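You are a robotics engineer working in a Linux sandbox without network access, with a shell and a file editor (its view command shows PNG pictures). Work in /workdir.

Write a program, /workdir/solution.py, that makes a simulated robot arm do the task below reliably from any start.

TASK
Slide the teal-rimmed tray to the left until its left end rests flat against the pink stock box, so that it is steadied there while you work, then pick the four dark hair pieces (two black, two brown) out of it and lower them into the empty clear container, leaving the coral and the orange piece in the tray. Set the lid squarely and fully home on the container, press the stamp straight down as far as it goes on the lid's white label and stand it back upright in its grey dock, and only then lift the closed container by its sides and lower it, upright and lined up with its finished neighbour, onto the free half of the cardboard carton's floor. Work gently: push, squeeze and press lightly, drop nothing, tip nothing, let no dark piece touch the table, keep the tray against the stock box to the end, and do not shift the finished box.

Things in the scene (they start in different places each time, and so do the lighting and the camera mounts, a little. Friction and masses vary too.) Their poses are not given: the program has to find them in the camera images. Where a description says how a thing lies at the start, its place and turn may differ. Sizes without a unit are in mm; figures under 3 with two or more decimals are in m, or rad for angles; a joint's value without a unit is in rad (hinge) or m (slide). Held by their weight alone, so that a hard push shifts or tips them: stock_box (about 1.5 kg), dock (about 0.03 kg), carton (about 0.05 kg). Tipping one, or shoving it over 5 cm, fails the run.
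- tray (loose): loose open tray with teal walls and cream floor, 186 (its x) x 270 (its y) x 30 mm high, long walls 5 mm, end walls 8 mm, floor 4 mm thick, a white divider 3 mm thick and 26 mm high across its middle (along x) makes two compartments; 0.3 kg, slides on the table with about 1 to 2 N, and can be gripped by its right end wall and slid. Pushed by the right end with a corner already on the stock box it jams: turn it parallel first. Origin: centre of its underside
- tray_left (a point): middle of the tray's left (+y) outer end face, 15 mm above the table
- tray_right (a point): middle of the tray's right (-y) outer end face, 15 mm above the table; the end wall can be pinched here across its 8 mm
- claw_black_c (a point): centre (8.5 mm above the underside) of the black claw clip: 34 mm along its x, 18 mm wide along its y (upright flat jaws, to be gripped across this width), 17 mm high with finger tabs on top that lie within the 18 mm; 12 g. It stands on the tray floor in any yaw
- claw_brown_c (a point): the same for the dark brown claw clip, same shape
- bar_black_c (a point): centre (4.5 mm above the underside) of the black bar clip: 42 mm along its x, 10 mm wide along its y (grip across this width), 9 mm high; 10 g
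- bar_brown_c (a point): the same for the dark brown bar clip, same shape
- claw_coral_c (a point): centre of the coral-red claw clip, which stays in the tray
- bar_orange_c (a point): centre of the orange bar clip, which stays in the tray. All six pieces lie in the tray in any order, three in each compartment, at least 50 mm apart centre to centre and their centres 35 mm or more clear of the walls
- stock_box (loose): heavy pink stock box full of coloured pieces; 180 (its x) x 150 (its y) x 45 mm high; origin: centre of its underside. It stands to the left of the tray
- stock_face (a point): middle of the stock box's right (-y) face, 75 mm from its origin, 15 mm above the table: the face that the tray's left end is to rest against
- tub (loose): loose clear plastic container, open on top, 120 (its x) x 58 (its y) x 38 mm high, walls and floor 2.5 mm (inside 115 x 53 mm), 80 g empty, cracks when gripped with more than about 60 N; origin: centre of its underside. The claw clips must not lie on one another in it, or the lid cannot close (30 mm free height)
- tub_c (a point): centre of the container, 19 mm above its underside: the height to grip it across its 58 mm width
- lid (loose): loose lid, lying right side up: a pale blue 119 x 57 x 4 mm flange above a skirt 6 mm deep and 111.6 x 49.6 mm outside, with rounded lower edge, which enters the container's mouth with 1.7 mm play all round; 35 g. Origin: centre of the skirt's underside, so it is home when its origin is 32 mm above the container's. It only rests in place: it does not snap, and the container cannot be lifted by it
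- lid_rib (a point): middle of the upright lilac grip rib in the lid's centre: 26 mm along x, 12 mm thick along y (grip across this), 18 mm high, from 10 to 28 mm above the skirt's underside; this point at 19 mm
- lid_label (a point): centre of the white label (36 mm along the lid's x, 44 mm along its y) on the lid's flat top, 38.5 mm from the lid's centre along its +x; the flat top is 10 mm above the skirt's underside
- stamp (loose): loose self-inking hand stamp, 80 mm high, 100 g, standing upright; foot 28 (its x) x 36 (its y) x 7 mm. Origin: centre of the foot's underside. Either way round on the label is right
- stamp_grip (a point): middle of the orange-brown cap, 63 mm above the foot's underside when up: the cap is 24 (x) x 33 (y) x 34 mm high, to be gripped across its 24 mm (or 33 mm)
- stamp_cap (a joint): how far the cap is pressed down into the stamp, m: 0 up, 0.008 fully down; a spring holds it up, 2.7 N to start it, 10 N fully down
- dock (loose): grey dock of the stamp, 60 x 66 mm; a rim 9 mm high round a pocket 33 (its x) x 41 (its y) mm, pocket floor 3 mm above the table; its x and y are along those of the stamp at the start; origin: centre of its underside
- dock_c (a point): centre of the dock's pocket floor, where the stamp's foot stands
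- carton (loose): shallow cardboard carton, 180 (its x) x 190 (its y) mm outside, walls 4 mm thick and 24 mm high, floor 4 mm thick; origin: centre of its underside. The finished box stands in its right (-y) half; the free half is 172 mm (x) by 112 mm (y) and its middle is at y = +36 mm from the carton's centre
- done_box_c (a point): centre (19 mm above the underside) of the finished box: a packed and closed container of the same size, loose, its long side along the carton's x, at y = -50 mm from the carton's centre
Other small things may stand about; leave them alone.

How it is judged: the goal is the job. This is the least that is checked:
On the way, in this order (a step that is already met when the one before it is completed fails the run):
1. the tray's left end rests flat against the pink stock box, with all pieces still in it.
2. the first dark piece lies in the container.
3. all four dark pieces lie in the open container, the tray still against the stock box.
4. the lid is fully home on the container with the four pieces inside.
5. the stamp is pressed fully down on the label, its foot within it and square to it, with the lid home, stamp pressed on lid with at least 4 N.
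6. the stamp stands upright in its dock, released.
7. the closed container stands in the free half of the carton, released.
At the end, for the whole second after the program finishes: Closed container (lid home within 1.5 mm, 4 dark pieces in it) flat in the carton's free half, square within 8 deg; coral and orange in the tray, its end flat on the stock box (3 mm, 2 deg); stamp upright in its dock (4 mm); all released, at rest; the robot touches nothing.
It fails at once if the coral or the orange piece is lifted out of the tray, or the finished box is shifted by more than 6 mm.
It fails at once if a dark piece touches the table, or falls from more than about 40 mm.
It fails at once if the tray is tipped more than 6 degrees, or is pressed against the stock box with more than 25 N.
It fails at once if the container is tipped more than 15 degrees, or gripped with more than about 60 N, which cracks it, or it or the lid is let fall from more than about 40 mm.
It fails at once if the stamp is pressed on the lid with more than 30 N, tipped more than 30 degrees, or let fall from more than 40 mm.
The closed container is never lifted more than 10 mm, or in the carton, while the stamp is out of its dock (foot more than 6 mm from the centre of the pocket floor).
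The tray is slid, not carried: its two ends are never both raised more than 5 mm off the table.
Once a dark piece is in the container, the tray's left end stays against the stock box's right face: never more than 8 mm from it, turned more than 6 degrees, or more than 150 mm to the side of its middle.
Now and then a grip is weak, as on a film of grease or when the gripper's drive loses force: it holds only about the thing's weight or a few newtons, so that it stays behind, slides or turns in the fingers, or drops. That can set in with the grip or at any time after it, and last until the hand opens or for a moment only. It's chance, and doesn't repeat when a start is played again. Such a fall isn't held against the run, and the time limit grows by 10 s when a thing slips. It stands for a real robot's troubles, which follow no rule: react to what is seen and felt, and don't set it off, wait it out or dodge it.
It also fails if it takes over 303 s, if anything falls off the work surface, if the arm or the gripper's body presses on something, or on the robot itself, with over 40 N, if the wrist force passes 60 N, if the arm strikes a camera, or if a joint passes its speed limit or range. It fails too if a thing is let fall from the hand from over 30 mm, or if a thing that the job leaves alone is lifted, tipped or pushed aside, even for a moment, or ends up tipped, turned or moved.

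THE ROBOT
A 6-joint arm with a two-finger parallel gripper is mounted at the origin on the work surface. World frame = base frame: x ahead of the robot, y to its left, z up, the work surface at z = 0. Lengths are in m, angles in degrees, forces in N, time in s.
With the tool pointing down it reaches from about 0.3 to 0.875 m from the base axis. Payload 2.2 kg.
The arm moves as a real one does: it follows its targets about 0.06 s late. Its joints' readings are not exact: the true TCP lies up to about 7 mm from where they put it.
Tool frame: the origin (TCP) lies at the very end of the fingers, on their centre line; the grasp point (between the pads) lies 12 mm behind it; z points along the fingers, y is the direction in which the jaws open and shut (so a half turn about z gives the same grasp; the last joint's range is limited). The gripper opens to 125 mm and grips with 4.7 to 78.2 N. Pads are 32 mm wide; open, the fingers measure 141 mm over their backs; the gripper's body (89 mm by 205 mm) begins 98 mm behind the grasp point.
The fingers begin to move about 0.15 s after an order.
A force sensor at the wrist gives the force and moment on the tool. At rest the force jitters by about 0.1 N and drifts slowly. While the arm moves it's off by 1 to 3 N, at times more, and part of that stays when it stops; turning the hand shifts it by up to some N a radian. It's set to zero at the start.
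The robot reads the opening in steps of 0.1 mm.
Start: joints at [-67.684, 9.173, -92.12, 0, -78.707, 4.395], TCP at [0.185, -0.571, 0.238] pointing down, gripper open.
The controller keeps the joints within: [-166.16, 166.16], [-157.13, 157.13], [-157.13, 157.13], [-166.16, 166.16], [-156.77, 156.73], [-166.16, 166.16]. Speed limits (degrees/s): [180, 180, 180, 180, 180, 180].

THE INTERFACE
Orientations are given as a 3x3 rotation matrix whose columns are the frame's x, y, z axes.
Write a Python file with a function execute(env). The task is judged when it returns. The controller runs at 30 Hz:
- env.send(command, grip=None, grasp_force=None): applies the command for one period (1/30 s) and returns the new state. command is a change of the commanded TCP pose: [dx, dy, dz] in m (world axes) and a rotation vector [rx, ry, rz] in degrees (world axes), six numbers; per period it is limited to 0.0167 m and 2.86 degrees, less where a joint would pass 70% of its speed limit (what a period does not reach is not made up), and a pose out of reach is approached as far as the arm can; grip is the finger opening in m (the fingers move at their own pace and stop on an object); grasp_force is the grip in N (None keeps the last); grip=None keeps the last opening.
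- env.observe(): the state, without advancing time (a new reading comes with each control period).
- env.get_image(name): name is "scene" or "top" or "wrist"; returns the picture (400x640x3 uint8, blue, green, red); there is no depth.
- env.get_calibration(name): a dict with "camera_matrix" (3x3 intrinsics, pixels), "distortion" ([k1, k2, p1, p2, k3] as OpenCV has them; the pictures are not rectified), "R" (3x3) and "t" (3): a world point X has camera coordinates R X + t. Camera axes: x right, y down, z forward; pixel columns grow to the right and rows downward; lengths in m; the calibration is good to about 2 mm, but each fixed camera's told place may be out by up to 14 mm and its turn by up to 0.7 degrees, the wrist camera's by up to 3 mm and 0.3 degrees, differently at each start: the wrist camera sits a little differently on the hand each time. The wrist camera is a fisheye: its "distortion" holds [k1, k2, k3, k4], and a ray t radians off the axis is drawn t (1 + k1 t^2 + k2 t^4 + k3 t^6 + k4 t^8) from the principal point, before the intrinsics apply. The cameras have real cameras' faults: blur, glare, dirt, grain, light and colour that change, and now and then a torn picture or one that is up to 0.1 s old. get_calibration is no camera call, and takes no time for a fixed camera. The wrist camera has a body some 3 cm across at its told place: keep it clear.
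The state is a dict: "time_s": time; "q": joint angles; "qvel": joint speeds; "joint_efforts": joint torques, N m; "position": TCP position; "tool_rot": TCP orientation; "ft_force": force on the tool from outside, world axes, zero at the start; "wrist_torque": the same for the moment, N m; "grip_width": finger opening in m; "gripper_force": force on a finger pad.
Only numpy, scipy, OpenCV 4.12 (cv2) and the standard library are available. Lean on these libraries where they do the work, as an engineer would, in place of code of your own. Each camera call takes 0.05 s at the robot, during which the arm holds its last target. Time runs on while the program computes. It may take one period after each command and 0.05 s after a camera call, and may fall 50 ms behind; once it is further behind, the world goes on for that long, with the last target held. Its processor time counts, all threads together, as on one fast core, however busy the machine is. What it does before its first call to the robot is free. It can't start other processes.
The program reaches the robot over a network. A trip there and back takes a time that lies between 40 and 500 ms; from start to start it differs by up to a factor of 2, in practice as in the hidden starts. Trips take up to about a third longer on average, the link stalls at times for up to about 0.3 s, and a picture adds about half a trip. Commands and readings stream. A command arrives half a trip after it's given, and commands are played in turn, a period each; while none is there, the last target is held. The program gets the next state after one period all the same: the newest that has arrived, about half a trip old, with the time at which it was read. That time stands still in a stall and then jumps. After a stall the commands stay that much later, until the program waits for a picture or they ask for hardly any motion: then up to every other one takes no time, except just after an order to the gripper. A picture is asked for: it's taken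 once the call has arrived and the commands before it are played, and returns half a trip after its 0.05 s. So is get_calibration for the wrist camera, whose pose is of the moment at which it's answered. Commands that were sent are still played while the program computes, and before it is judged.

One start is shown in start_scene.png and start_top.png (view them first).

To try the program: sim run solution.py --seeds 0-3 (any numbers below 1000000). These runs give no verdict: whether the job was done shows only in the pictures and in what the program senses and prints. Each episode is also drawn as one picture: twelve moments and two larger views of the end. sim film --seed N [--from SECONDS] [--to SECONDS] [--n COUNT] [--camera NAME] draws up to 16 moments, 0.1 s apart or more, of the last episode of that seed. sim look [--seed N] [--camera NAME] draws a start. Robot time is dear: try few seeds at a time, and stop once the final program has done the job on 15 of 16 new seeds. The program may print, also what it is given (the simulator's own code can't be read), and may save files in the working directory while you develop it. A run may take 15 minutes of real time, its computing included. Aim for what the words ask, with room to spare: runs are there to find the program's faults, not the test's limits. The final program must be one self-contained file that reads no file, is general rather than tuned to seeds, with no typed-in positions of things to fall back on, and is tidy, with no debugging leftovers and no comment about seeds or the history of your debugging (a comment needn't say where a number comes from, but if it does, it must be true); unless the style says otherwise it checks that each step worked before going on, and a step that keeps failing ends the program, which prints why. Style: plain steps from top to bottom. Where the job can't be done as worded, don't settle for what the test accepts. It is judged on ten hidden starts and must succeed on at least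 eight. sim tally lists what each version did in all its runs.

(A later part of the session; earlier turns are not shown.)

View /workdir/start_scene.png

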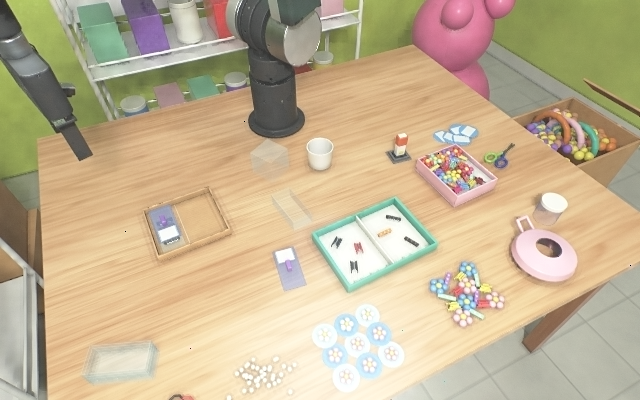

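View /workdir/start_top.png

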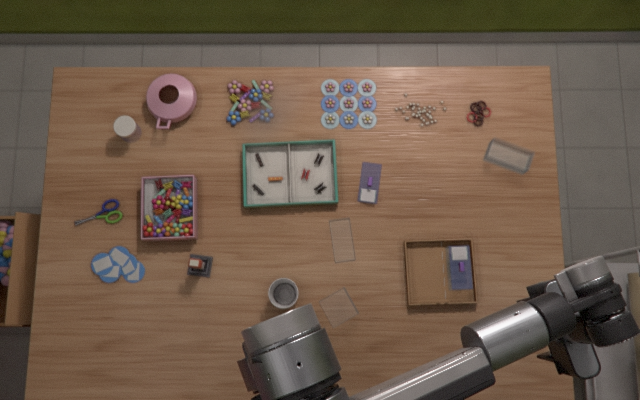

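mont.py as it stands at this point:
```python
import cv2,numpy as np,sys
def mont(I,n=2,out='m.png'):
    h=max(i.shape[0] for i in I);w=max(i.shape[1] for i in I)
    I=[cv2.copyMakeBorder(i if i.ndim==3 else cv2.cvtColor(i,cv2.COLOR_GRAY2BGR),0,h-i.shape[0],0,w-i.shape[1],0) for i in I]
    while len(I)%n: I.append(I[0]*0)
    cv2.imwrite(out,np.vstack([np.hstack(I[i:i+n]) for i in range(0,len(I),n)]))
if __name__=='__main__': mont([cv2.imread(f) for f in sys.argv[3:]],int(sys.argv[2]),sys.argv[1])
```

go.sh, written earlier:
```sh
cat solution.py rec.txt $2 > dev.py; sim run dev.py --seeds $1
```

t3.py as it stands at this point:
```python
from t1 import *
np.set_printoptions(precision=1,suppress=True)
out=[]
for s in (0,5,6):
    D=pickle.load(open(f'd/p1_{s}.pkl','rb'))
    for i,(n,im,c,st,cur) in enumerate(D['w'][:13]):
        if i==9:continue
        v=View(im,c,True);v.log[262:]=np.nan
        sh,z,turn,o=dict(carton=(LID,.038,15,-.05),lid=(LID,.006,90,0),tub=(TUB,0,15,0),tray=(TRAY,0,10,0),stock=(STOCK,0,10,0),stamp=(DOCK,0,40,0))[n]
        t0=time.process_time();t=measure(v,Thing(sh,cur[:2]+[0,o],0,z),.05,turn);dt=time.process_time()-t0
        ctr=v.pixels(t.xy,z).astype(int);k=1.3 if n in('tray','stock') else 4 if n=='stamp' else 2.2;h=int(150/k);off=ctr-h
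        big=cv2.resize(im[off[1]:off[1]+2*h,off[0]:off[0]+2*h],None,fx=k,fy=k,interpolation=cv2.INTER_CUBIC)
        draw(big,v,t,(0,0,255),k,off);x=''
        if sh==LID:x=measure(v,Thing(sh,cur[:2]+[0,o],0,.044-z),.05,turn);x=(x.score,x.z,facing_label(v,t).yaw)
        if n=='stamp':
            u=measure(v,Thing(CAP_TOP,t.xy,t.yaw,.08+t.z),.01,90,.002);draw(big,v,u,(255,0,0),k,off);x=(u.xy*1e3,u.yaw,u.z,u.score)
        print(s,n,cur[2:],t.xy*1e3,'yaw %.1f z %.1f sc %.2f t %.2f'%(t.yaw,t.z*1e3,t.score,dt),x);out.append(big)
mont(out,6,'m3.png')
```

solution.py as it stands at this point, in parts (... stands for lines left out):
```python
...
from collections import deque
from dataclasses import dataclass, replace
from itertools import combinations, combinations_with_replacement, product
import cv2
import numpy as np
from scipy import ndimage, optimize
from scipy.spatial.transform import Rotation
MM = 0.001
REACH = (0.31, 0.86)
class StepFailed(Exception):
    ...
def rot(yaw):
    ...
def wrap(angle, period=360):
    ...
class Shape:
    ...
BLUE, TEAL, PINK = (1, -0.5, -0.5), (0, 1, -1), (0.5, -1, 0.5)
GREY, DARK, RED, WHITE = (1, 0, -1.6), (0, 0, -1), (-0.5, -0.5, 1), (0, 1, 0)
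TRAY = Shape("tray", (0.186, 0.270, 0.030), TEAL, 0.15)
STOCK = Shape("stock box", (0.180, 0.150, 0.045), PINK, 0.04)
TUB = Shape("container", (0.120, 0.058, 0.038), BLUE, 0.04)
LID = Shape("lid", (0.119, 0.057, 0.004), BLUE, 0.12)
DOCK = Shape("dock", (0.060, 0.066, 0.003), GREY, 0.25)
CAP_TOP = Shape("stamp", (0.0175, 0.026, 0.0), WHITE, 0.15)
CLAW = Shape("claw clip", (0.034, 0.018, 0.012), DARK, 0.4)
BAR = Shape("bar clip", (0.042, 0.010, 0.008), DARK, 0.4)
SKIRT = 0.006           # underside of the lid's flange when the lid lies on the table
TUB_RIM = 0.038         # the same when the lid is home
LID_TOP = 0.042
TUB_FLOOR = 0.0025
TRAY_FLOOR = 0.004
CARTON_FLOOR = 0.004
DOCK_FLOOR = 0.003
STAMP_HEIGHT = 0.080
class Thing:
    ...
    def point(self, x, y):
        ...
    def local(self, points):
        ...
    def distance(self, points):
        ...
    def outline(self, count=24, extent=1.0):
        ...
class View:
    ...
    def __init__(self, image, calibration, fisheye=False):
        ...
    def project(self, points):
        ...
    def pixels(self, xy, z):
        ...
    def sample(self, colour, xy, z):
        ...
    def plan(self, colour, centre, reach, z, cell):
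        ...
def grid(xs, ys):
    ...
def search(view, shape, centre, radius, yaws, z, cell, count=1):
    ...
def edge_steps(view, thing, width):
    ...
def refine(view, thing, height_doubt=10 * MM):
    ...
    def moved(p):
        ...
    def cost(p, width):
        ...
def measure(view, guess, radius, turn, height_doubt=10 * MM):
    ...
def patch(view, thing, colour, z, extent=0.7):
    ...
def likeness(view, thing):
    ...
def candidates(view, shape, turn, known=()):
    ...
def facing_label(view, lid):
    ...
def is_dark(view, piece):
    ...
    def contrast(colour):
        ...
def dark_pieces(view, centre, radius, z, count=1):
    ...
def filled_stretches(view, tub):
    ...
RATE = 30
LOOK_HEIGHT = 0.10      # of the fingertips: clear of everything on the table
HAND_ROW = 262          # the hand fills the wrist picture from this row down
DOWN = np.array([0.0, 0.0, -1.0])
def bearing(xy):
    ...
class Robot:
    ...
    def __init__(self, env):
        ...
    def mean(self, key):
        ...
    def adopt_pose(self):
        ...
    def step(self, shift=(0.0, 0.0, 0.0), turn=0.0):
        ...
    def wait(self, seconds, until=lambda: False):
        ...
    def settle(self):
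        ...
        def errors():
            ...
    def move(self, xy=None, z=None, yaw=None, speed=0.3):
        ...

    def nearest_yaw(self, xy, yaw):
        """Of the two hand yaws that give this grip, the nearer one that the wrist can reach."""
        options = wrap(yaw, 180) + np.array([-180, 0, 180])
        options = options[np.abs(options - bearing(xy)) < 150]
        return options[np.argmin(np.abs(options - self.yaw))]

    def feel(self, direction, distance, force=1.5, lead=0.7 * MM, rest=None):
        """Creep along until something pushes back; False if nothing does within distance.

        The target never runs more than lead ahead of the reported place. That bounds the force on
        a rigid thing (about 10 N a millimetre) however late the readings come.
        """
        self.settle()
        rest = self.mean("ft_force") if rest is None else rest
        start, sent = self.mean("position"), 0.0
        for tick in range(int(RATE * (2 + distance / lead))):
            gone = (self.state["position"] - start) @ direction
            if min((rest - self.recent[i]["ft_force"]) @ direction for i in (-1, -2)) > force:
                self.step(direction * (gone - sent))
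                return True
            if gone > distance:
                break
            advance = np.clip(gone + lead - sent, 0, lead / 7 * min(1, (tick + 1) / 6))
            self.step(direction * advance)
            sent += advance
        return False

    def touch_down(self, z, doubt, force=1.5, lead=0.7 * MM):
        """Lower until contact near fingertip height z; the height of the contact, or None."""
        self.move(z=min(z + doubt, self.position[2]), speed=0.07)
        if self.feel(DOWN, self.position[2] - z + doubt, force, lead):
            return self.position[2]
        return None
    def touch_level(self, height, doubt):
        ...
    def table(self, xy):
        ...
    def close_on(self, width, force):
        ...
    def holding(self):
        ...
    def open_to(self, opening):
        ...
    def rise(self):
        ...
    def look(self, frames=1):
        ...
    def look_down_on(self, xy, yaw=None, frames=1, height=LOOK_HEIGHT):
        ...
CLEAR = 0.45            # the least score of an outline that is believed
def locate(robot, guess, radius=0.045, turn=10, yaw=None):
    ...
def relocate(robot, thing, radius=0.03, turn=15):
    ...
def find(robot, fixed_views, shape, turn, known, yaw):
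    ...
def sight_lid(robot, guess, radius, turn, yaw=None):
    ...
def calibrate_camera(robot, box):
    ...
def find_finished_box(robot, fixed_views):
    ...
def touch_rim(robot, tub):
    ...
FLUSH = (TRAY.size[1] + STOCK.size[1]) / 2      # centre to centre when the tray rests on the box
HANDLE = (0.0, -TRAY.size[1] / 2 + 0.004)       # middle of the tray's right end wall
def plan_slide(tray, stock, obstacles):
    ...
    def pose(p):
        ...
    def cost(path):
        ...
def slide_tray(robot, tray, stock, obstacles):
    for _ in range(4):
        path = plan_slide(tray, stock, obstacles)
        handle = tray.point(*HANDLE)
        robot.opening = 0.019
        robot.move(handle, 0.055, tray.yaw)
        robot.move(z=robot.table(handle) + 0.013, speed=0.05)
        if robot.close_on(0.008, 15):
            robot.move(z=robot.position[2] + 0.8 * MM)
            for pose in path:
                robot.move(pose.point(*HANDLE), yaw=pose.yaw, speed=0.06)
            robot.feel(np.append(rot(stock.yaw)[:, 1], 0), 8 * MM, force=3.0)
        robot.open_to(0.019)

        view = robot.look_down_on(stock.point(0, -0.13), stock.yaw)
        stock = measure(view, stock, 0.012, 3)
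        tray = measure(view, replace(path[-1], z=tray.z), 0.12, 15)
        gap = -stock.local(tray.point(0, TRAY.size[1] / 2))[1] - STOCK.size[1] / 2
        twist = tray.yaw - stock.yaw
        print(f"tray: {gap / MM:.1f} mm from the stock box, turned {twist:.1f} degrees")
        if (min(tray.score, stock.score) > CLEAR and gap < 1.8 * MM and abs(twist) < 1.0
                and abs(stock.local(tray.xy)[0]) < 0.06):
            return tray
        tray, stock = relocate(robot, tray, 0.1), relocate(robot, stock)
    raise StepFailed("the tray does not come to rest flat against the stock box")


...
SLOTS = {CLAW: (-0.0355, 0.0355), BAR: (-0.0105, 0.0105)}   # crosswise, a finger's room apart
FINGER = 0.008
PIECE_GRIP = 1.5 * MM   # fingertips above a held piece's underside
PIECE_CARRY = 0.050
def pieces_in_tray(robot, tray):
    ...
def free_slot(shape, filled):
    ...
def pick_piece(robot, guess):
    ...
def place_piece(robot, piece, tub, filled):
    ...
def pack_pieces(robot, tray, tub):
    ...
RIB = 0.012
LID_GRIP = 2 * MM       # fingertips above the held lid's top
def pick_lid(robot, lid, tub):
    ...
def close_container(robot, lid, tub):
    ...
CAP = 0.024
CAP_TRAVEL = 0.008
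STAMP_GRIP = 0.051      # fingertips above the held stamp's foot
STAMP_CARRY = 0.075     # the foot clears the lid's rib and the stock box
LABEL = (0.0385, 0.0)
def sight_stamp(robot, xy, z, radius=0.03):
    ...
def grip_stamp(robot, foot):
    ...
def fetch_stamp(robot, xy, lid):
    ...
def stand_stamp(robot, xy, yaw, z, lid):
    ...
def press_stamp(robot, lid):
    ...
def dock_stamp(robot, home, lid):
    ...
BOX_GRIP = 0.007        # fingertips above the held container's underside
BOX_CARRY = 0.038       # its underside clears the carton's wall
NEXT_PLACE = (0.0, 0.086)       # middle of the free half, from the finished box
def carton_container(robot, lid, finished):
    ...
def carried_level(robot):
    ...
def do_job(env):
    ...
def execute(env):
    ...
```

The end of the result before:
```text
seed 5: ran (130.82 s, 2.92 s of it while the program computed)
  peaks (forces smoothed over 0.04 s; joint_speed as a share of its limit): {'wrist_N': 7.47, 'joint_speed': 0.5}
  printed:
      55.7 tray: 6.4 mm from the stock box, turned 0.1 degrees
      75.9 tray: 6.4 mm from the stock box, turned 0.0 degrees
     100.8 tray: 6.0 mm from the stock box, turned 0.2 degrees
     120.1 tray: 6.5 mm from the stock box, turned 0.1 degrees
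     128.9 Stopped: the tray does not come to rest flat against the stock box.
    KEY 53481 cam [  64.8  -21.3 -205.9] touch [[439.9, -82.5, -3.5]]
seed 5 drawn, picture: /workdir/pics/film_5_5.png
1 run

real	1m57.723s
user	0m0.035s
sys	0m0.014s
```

```bash
cd /workdir; cat > show.py <<'E'
import sys,pickle
from solution import *
import solution
from mont import mont
np.set_printoptions(precision=1,suppress=True,linewidth=200)
SH={s.name:s for s in vars(solution).values() if isinstance(s,Shape)}
def load(k): return pickle.load(open(f'd/r{k}.pkl','rb'))
def draw(im,v,t,col,k=1,off=(0,0),txt=True):
    p=(v.pixels(t.outline(8)[0],t.z+t.shape.size[2])-off+.5)*k-.5
    cv2.polylines(im,list(np.round(p*16).astype(np.int32)),False,col,1,cv2.LINE_AA,4)
    if txt:cv2.putText(im,'%.2f'%t.score,tuple(p[0,0].astype(int)),0,.4,col)
def tile(r,fits=None,k=1.3,box=(170,40,470,270)):
    v=View(r['im'],r['cal'],True);big=cv2.resize(r['im'][box[1]:box[3],box[0]:box[2]],None,fx=k,fy=k,interpolation=cv2.INTER_CUBIC)
    big=cv2.convertScaleAbs(big,alpha=max(1,130/big.mean()))
    for t in (fits if fits is not None else [Thing(SH[f[0]],*f[1:]) for f in r['fits']]):
        if t.score>.25 or len(r['fits'])<4: draw(big,v,t,(0,0,255),k,box[:2])
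    cv2.putText(big,'%.1f'%r['t'],(3,14),0,.5,(255,0,0),2);return big
if __name__=='__main__':
    D=load(sys.argv[2]);a,b=map(float,sys.argv[3:5])
    if sys.argv[1]=='v':
        V=[r for r in D['views'] if r['fish'] and a<=r['t']<=b]
        for r in V:
            for f in sorted(r['fits'],key=lambda f:-f[4])[:2]: print('%.1f'%r['t'],f[0],f[1]*1e3,'yaw %.1f z %.1f sc %.2f'%(f[2],f[3]*1e3,f[4]))
        mont([tile(r,k=1.25 if len(V)>6 else 2) for r in V],5 if len(V)>6 else 3);print([(round(t),n) for t,n in D['ev']])
    else:
        for c,s in [l for l in D['log'] if a<=l[1]['time_s']<=b][::int(sys.argv[5])]:
            print('%.2f'%s['time_s'],c[:3]*1e3,'%.1f'%c[3],s['position']*1e3,s['ft_force'],'w %.1f/%.1f f %.1f'%(c[4]*1e3,s['grip_width']*1e3,s['gripper_force']))
E
python3 show.py v 53481 0 80; python3 show.py l 53481 44 56 5
```

View /workdir/m.png

```text
6.8 lid [ 379.5 -381.3] yaw 6.7 z 36.0 sc 0.99
6.8 lid [ 397.4 -379.2] yaw 6.7 z 33.2 sc 0.38
8.1 lid [ 379.3 -381.3] yaw 6.6 z 35.8 sc 0.99
10.6 lid [ 381.4 -379.6] yaw 6.8 z 36.1 sc 0.99
13.0 lid [ 380.5 -379. ] yaw 6.7 z 36.3 sc 0.99
16.0 lid [ 578.9 -251.1] yaw -1.7 z 1.9 sc 0.98
17.6 lid [ 579.2 -250.7] yaw -1.6 z 1.3 sc 0.98
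20.3 container [440.3 -82.8] yaw -7.3 z 0.3 sc 0.97
21.9 container [439.4 -82.3] yaw -7.4 z -0.7 sc 0.97
33.1 dock [321.7 297.2] yaw 1.1 z -9.3 sc 0.96
34.2 dock [321.8 297.2] yaw 1.0 z -9.0 sc 0.96
37.1 stock box [524.7 388.9] yaw -1.4 z -2.0 sc 0.98
38.5 stock box [524.4 389.1] yaw -1.4 z -2.2 sc 0.98
41.0 tray [627.2 124.9] yaw -4.6 z -5.1 sc 0.97
42.2 tray [626.9 125.2] yaw -4.5 z -5.0 sc 0.97
55.7 tray [519.2 179.8] yaw -1.5 z -6.3 sc 0.99
55.7 stock box [525.1 396.1] yaw -1.7 z -9.7 sc 0.85
57.4 tray [519.2 180.6] yaw -1.7 z -5.5 sc 0.97
58.6 tray [518.9 181.2] yaw -1.5 z -5.5 sc 0.97
61.0 stock box [526.5 388.2] yaw -1.7 z -9.7 sc 0.87
62.6 stock box [527.  387.4] yaw -1.4 z -9.6 sc 0.96
75.9 tray [521.8 179.6] yaw -1.7 z -6.3 sc 0.99
75.9 stock box [525.2 396. ] yaw -1.7 z -9.7 sc 0.85
77.6 tray [521.7 180.3] yaw -1.7 z -5.2 sc 0.97
78.9 tray [521.3 180.9] yaw -1.7 z -5.4 sc 0.97
[(7, 'calibrate_camera'), (13, 'find'), (18, 'find'), (22, 'touch_rim'), (31, 'find'), (34, 'find'), (38, 'find'), (42, 'slide_tray')]
44.02 [616.7  -5.5  23.4] -4.5 [619.9  -5.6  48.5] [ 0.1 -0.3  0.7] w 19.0/19.0 f 0.0
44.17 [616.7  -5.5  12.5] -4.5 [616.6  -5.7  33.4] [-1.  -0.4 -0.1] w 19.0/19.0 f 0.0
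44.33 [616.7  -5.5   9.5] -4.5 [616.9  -5.7  21.3] [-0.6 -0.5  0.2] w 19.0/19.0 f 0.0
44.51 [616.7  -5.5   9.5] -4.5 [616.3  -5.6  10.9] [-0.4 -0.2 -0.9] w 19.0/19.0 f 0.0
44.68 [616.7  -5.5   9.5] -4.5 [616.7  -5.6   9.5] [-0.1 -0.3  0. ] w 19.0/19.0 f 0.0
44.84 [616.7  -5.5   9.5] -4.5 [616.5  -5.6   9.2] [-0.4 -0.4 -0.4] w 13.0/19.0 f 0.0
45.02 [616.7  -5.5   9.5] -4.5 [616.4  -5.6   9.2] [-0.7 -0.4 -0.6] w 5.5/19.0 f 0.0
45.18 [616.7  -5.5   9.5] -4.5 [616.5  -5.6   9.3] [-0.8 -0.3 -0.4] w 0.0/16.3 f 0.0
45.35 [616.7  -5.5   9.5] -4.5 [616.8  -5.3   9.5] [-0.4  1.4  0.1] w 0.0/9.0 f 0.5
45.52 [616.7  -5.5   9.5] -4.5 [616.7  -5.3   9.5] [-0.7 -0.1 -0.3] w 0.0/7.9 f 15.0
45.67 [616.7  -5.5   9.6] -4.5 [616.7  -5.3   9.5] [-0.7  0.1 -0.4] w 0.0/7.9 f 15.0
45.83 [616.7  -5.5  10. ] -4.5 [616.7  -5.3   9.5] [-0.6  0.1 -0.5] w 0.0/7.9 f 15.0
46.02 [616.7  -5.5  10.3] -4.5 [616.7  -5.3   9.5] [-0.4  0.  -1.5] w 0.0/7.9 f 15.0
46.18 [615.8  -5.1  10.3] -4.5 [616.7  -5.3   9.8] [-0.6  0.  -2.1] w 0.0/7.9 f 15.0
46.33 [610.9  -2.8  10.3] -4.4 [616.5  -5.3  10.1] [-0.4 -0.  -2.4] w 0.0/7.9 f 15.0
46.48 [600.9   2.1  10.3] -4.1 [615.9  -5.2  10.5] [ 0.4 -0.7 -2.4] w 0.0/7.9 f 15.0
46.67 [587.4   8.6  10.3] -3.6 [608.8  -2.   10.5] [ 0.3 -1.1 -2.4] w 0.0/7.9 f 15.0
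46.83 [573.4  15.4  10.3] -3.2 [598.7   3.   10.6] [ 0.6 -0.6 -2.6] w 0.0/7.9 f 15.0
47.01 [559.3  22.2  10.3] -2.8 [583.4  10.6  10.7] [-0.1 -0.9 -3. ] w 0.0/7.9 f 15.0
47.14 [545.3  29.   10.3] -2.3 [572.4  16.   10.7] [-0.1 -0.4 -2.7] w 0.0/7.9 f 15.0
47.34 [531.8  35.5  10.3] -1.9 [555.6  24.   10.7] [-0.2 -0.5 -2.9] w 0.0/7.9 f 15.0
47.51 [521.8  40.3  10.3] -1.6 [542.6  30.3  10.7] [-0.2 -0.1 -2.2] w 0.0/7.9 f 15.0
47.68 [516.9  42.7  10.3] -1.4 [529.1  36.8  10.6] [-0.6 -0.2 -2.9] w 0.0/7.9 f 15.0
47.83 [516.   43.1  10.3] -1.4 [522.5  40.   10.7] [ 0.5 -1.2 -2.5] w 0.0/7.9 f 15.0
48.01 [516.   43.1  10.3] -1.4 [516.9  42.6  10.5] [-0.4 -0.5 -2.5] w 0.0/7.9 f 15.0
48.17 [516.   43.1  10.3] -1.4 [516.3  43.   10.5] [ 0.  -0.4 -2.4] w 0.0/7.9 f 15.0
48.34 [516.   43.3  10.3] -1.4 [516.3  43.   10.5] [ 0.  -0.5 -2.3] w 0.0/7.9 f 15.0
48.51 [516.   43.8  10.3] -1.4 [516.3  43.   10.5] [-0.1 -0.5 -2.3] w 0.0/7.9 f 15.0
48.68 [516.   43.8  10.3] -1.4 [516.3  43.1  10.5] [ 0.  -0.9 -2.2] w 0.0/7.9 f 15.0
48.84 [516.1  44.3  10.3] -1.4 [516.2  43.6  10.5] [-0.2 -0.9 -2.2] w 0.0/7.9 f 15.0
49.01 [516.1  44.5  10.3] -1.4 [516.1  43.7  10.5] [-0.5 -1.  -2.2] w 0.0/7.9 f 15.0
49.17 [516.1  44.9  10.3] -1.4 [516.1  44.2  10.5] [-0.3 -0.9 -2.3] w 0.0/7.9 f 15.0
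49.33 [516.1  45.2  10.3] -1.4 [516.1  44.4  10.5] [-0.5 -0.9 -2.2] w 0.0/7.9 f 15.0
49.49 [516.1  45.6  10.3] -1.4 [516.   44.9  10.5] [-0.5 -0.9 -2.2] w 0.0/7.9 f 15.0
49.68 [516.1  46.1  10.3] -1.4 [515.9  45.2  10.5] [-0.6 -1.  -2.4] w 0.0/7.9 f 15.0
49.84 [516.1  46.3  10.3] -1.4 [515.8  45.6  10.3] [-0.7 -1.1 -2.2] w 0.0/7.9 f 15.0
50.01 [516.1  46.7  10.3] -1.4 [515.7  46.   10.2] [-0.5 -0.9 -1.9] w 0.0/7.9 f 15.0
50.17 [516.1  47.   10.3] -1.4 [515.7  46.3  10.1] [-0.6 -0.9 -2. ] w 0.0/7.9 f 15.0
50.35 [516.1  47.5  10.3] -1.4 [515.6  46.7  10.1] [-0.5 -0.8 -1.9] w 0.0/7.9 f 15.0
50.52 [516.1  47.7  10.3] -1.4 [515.8  47.1  10.2] [-0.7 -0.9 -2.1] w 0.0/7.9 f 15.0
50.68 [516.1  48.2  10.3] -1.4 [516.   47.6  10.3] [-0.8 -0.8 -2.2] w 0.0/7.9 f 15.0
50.85 [516.2  48.6  10.3] -1.4 [516.1  47.8  10.3] [-0.6 -1.  -2.2] w 0.0/7.9 f 15.0
51.01 [516.2  49.   10.3] -1.4 [516.2  48.4  10.4] [-0.7 -0.8 -2.4] w 0.0/7.9 f 15.0
51.18 [516.2  49.4  10.3] -1.4 [516.2  48.7  10.4] [-0.6 -1.  -2.3] w 0.0/7.9 f 15.0
51.35 [516.2  49.8  10.3] -1.4 [516.2  49.1  10.4] [-0.7 -0.9 -2.4] w 0.0/7.9 f 15.0
51.51 [516.2  50.2  10.3] -1.4 [516.3  49.4  10.4] [-0.6 -1.  -2.4] w 0.0/7.9 f 15.0
51.68 [516.2  50.7  10.3] -1.4 [516.3  49.9  10.4] [-0.4 -1.4 -2.3] w 0.0/7.9 f 15.0
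51.83 [516.2  50.7  10.3] -1.4 [516.4  49.9  10.5] [-0.4 -2.5 -2.3] w 0.0/7.9 f 15.0
51.99 [516.2  51.1  10.3] -1.4 [516.4  50.3  10.4] [-0.3 -2.8 -2.3] w 0.0/7.9 f 15.0
52.16 [516.2  51.2  10.3] -1.4 [516.3  50.3  10.4] [-0.2 -3.3 -2.3] w 0.0/7.9 f 15.0
52.35 [516.2  50.5  10.3] -1.4 [516.   50.5  10.4] [-0.7 -4.4 -2.3] w 10.1/7.9 f 15.0
52.52 [516.2  50.5  10.3] -1.4 [515.9  50.8  10.3] [-0.6 -4.6 -2.3] w 19.0/7.9 f 15.0
52.68 [516.2  50.5  10.3] -1.4 [515.9  50.9  10.3] [-0.7 -4.5 -2.3] w 19.0/7.9 f 15.0
52.85 [516.2  50.5  10.3] -1.4 [516.7  52.2  10.8] [-0.4 -0.9 -0.2] w 19.0/16.2 f 0.0
53.02 [516.2  50.5  11.3] -1.4 [516.6  52.3  10.8] [-0.5 -0.6 -0.4] w 19.0/18.9 f 0.0
53.17 [516.2  50.5  29. ] -1.4 [516.6  52.1  10.8] [-0.6 -0.5 -0.5] w 19.0/19.0 f 0.0
53.35 [516.2  50.5  58.1] -1.4 [515.5  51.5  11.7] [-0.4 -0.6 -1.8] w 19.0/19.0 f 0.0
53.52 [516.2  50.5  86.7] -1.4 [515.2  51.   33.9] [-1.1 -0.8 -1.1] w 19.0/19.0 f 0.0
53.67 [516.2  50.5  99.8] -1.4 [517.2  51.4  63.8] [-0.4 -0.5 -0.4] w 19.0/19.0 f 0.0
53.84 [515.   54.2 100. ] -1.4 [517.5  51.5  92.1] [-0.5  0.3 -0. ] w 19.0/19.0 f 0.0
54.00 [507.2  78.7 100. ] -1.4 [518.   51.2 102. ] [-0.2 -0.4  0.4] w 19.0/19.0 f 0.0
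54.00 [494.2 119.6 100. ] -1.4 [518.   51.2 102. ] [-0.2 -0.4  0.4] w 19.0/19.0 f 0.0
54.33 [480.8 161.8 100. ] -1.4 [512.8  60.8  99.8] [-0.1 -1.6 -0. ] w 19.0/19.0 f 0.0
54.51 [467.5 203.5 100. ] -1.4 [509.2  70.6  99.7] [ 0.5 -2.5 -0.6] w 19.0/19.0 f 0.0
54.67 [458.2 232.7 100. ] -1.4 [496.  112.3 100.2] [-0.9 -0.4 -0.6] w 19.0/19.0 f 0.0
54.84 [456.1 239.3 100. ] -1.4 [482.5 155.  100.4] [-0.8 -0.1 -0.1] w 19.0/19.0 f 0.0
55.02 [456.1 239.3 100. ] -1.4 [467.  198.5  99.7] [-0.4 -0.2  0.8] w 19.0/19.0 f 0.0
55.18 [456.1 239.3 100. ] -1.4 [456.9 231.1  99.7] [-1.1  1.1 -0.6] w 19.0/19.0 f 0.0
55.34 [456.1 239.3 100. ] -1.4 [455.  239.2  99.8] [-0.7  0.  -0.5] w 19.0/19.0 f 0.0
55.51 [456.1 239.3 100. ] -1.4 [455.5 238.9  99.9] [-0.3 -0.7 -0.3] w 19.0/19.0 f 0.0
55.68 [456.1 239.3 100. ] -1.4 [455.8 238.9 100.1] [-0.6 -0.5 -0.4] w 19.0/19.0 f 0.0
```

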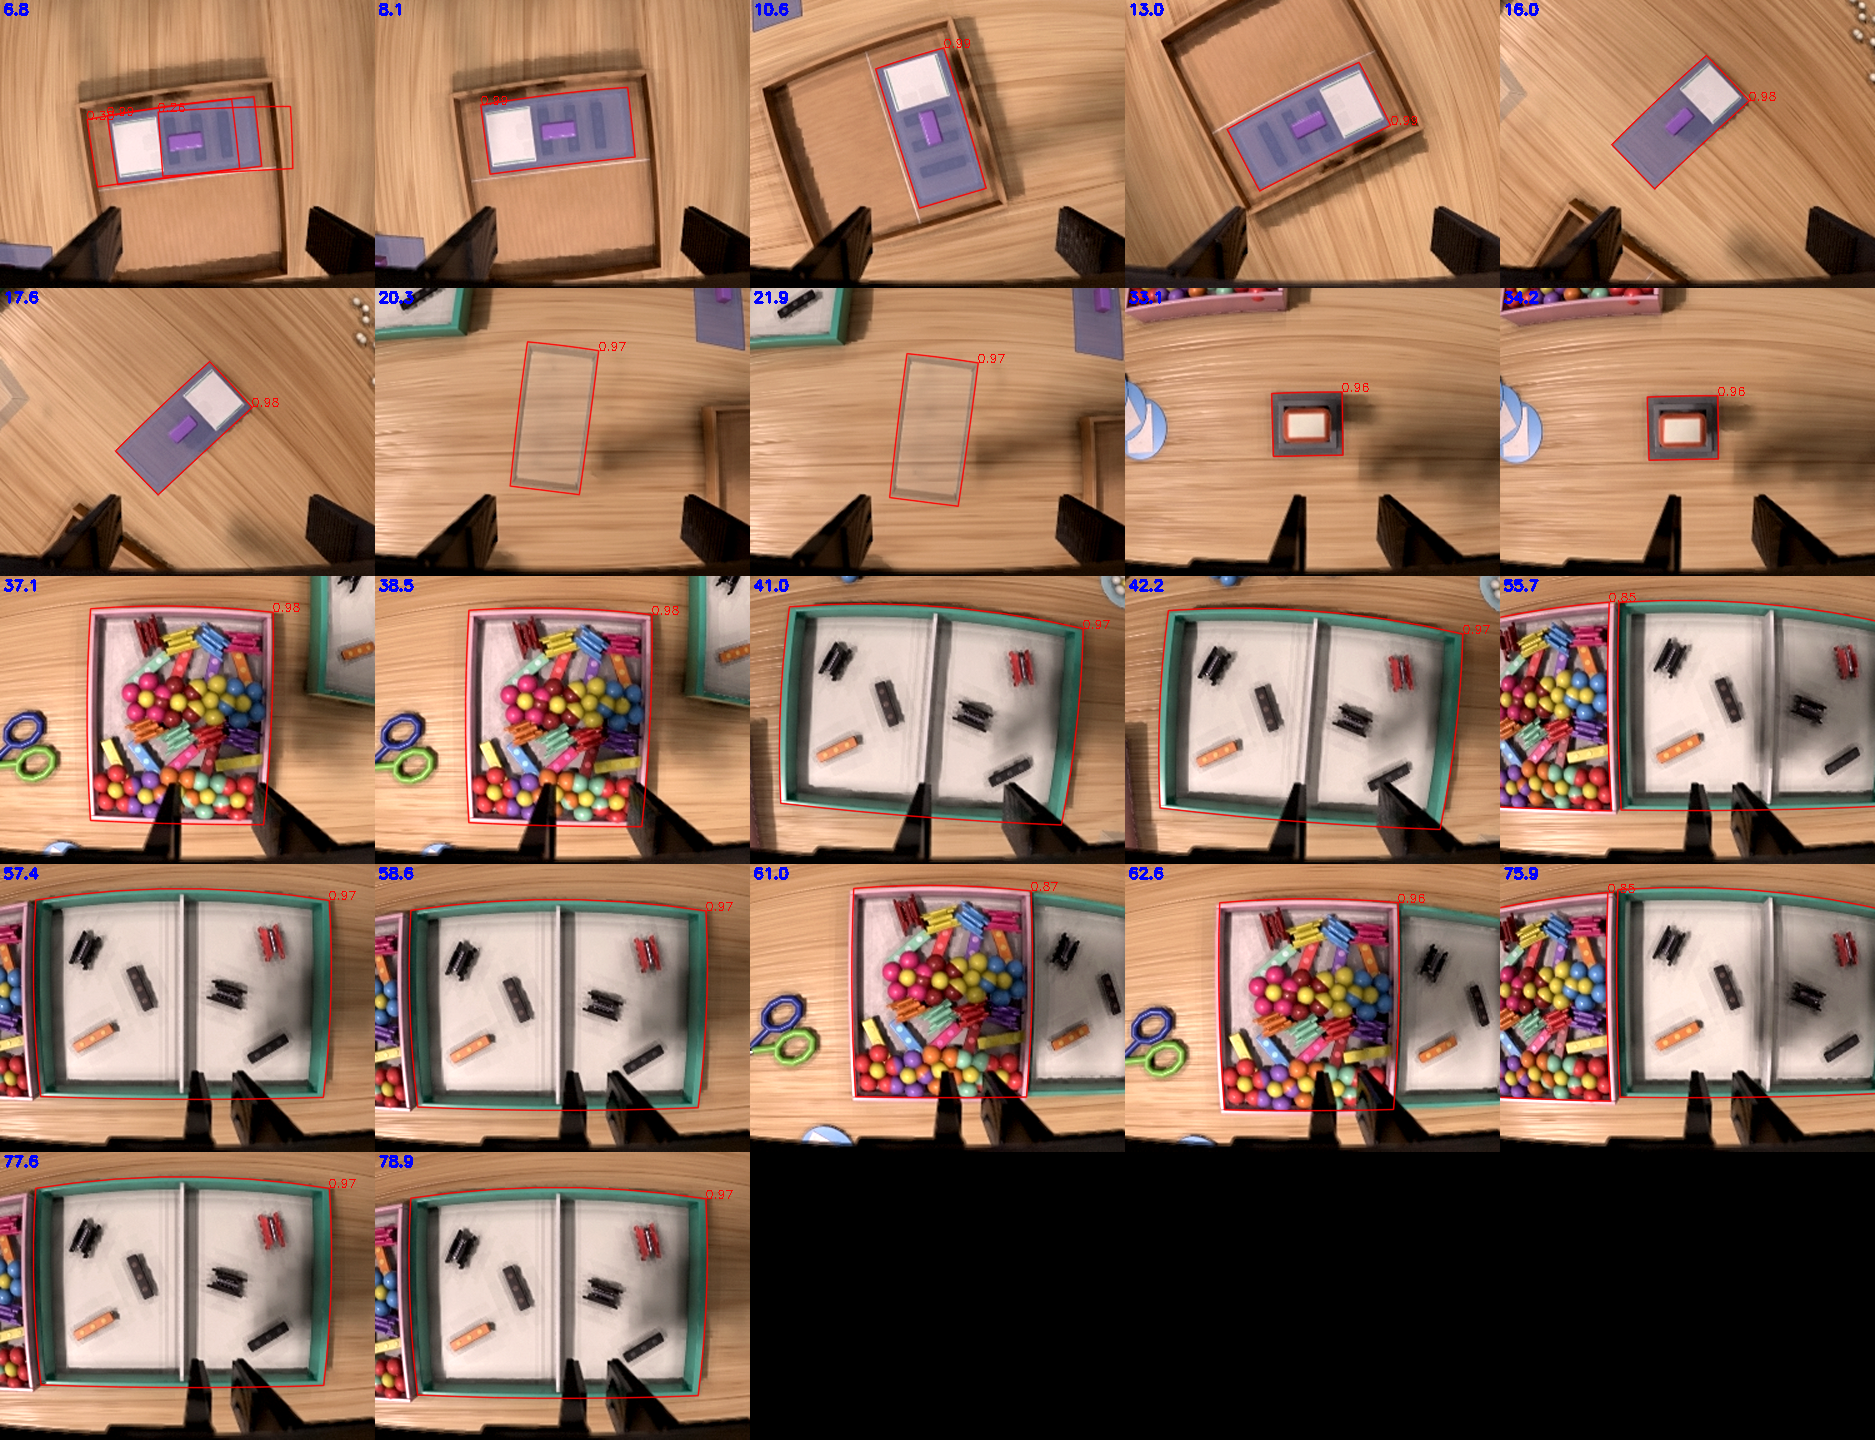

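```bash
cd /workdir; cat > ed.py <<'E'
class Ed:
    def __enter__(s): s.s=open('solution.py').read(); return s
    def __exit__(s,t,*a):
        if t is None: open('solution.py','w').write(s.s)
    def r(s,a,b):
        assert s.s.count(a)==1,(s.s.count(a),a); s.s=s.s.replace(a,b)
    def between(s,a,b,new):
        i=s.s.index(a);j=s.s.index(b,i); s.s=s.s[:i]+new+s.s[j:]
E
python3 - <<'E'
from ed import *
with Ed() as e:
    e.between("        view = robot.look_down_on(stock.point(0, -0.13)",'    raise StepFailed("the tray does not','''        view = robot.look_down_on(path[-1].xy)
        tray = measure(view, path[-1], 0.12, 15)
        gap = -stock.local(tray.point(0, TRAY.size[1] / 2))[1] - STOCK.size[1] / 2
        twist = tray.yaw - stock.yaw
        print(f"tray: {gap / MM:.1f} mm from the stock box, turned {twist:.1f} degrees")
        if (tray.score > CLEAR and gap < (2.0 if felt else -1.0) * MM and abs(twist) < 1.0
                and abs(stock.local(tray.xy)[0]) < 0.06):
            return tray
        tray = relocate(robot, tray, 0.1)
''')
    e.r("            robot.feel(np.append(rot(stock.yaw)[:, 1], 0), 8 * MM, force=3.0)","            felt = robot.feel(np.append(rot(stock.yaw)[:, 1], 0), 0.011, force=3.0, lead=1.3 * MM)")
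    e.r("        if robot.close_on(0.008, 15):","        felt = False\n        if robot.close_on(0.008, 15):")
    e.r("            robot.move(z=robot.position[2] + 0.8 * MM)\n","")
    e.r("robot.table(handle) + 0.013","robot.table(handle) + 0.015")
    e.s=e.s.replace("lead=0.7 * MM","lead=1.0 * MM")
E
time sh go.sh 5
```

```text
seed 5: stopped at 105.17 s: the force at the wrist passed 60 N (105.17 s, 2.26 s of it while the program computed)
  peaks (forces smoothed over 0.04 s; joint_speed as a share of its limit): {'wrist_N': 62.1, 'joint_speed': 0.53}
  printed:
      49.6 tray: -0.3 mm from the stock box, turned -0.1 degrees
      76.4 pieces: 1 in the container, covering 14 mm of its length
     100.0 pieces: 2 in the container, covering 28 mm of its length
    KEY 53481 cam [  64.7  -21.3 -205.8] touch [[439.9, -82.5, -3.6], [516.7, 138.6, -3.4], [564.7, 266.7, -3.8]]
seed 5 drawn, picture: /workdir/pics/film_6_5.png
1 run

real	2m2.376s
user	0m0.043s
sys	0m0.009s
```

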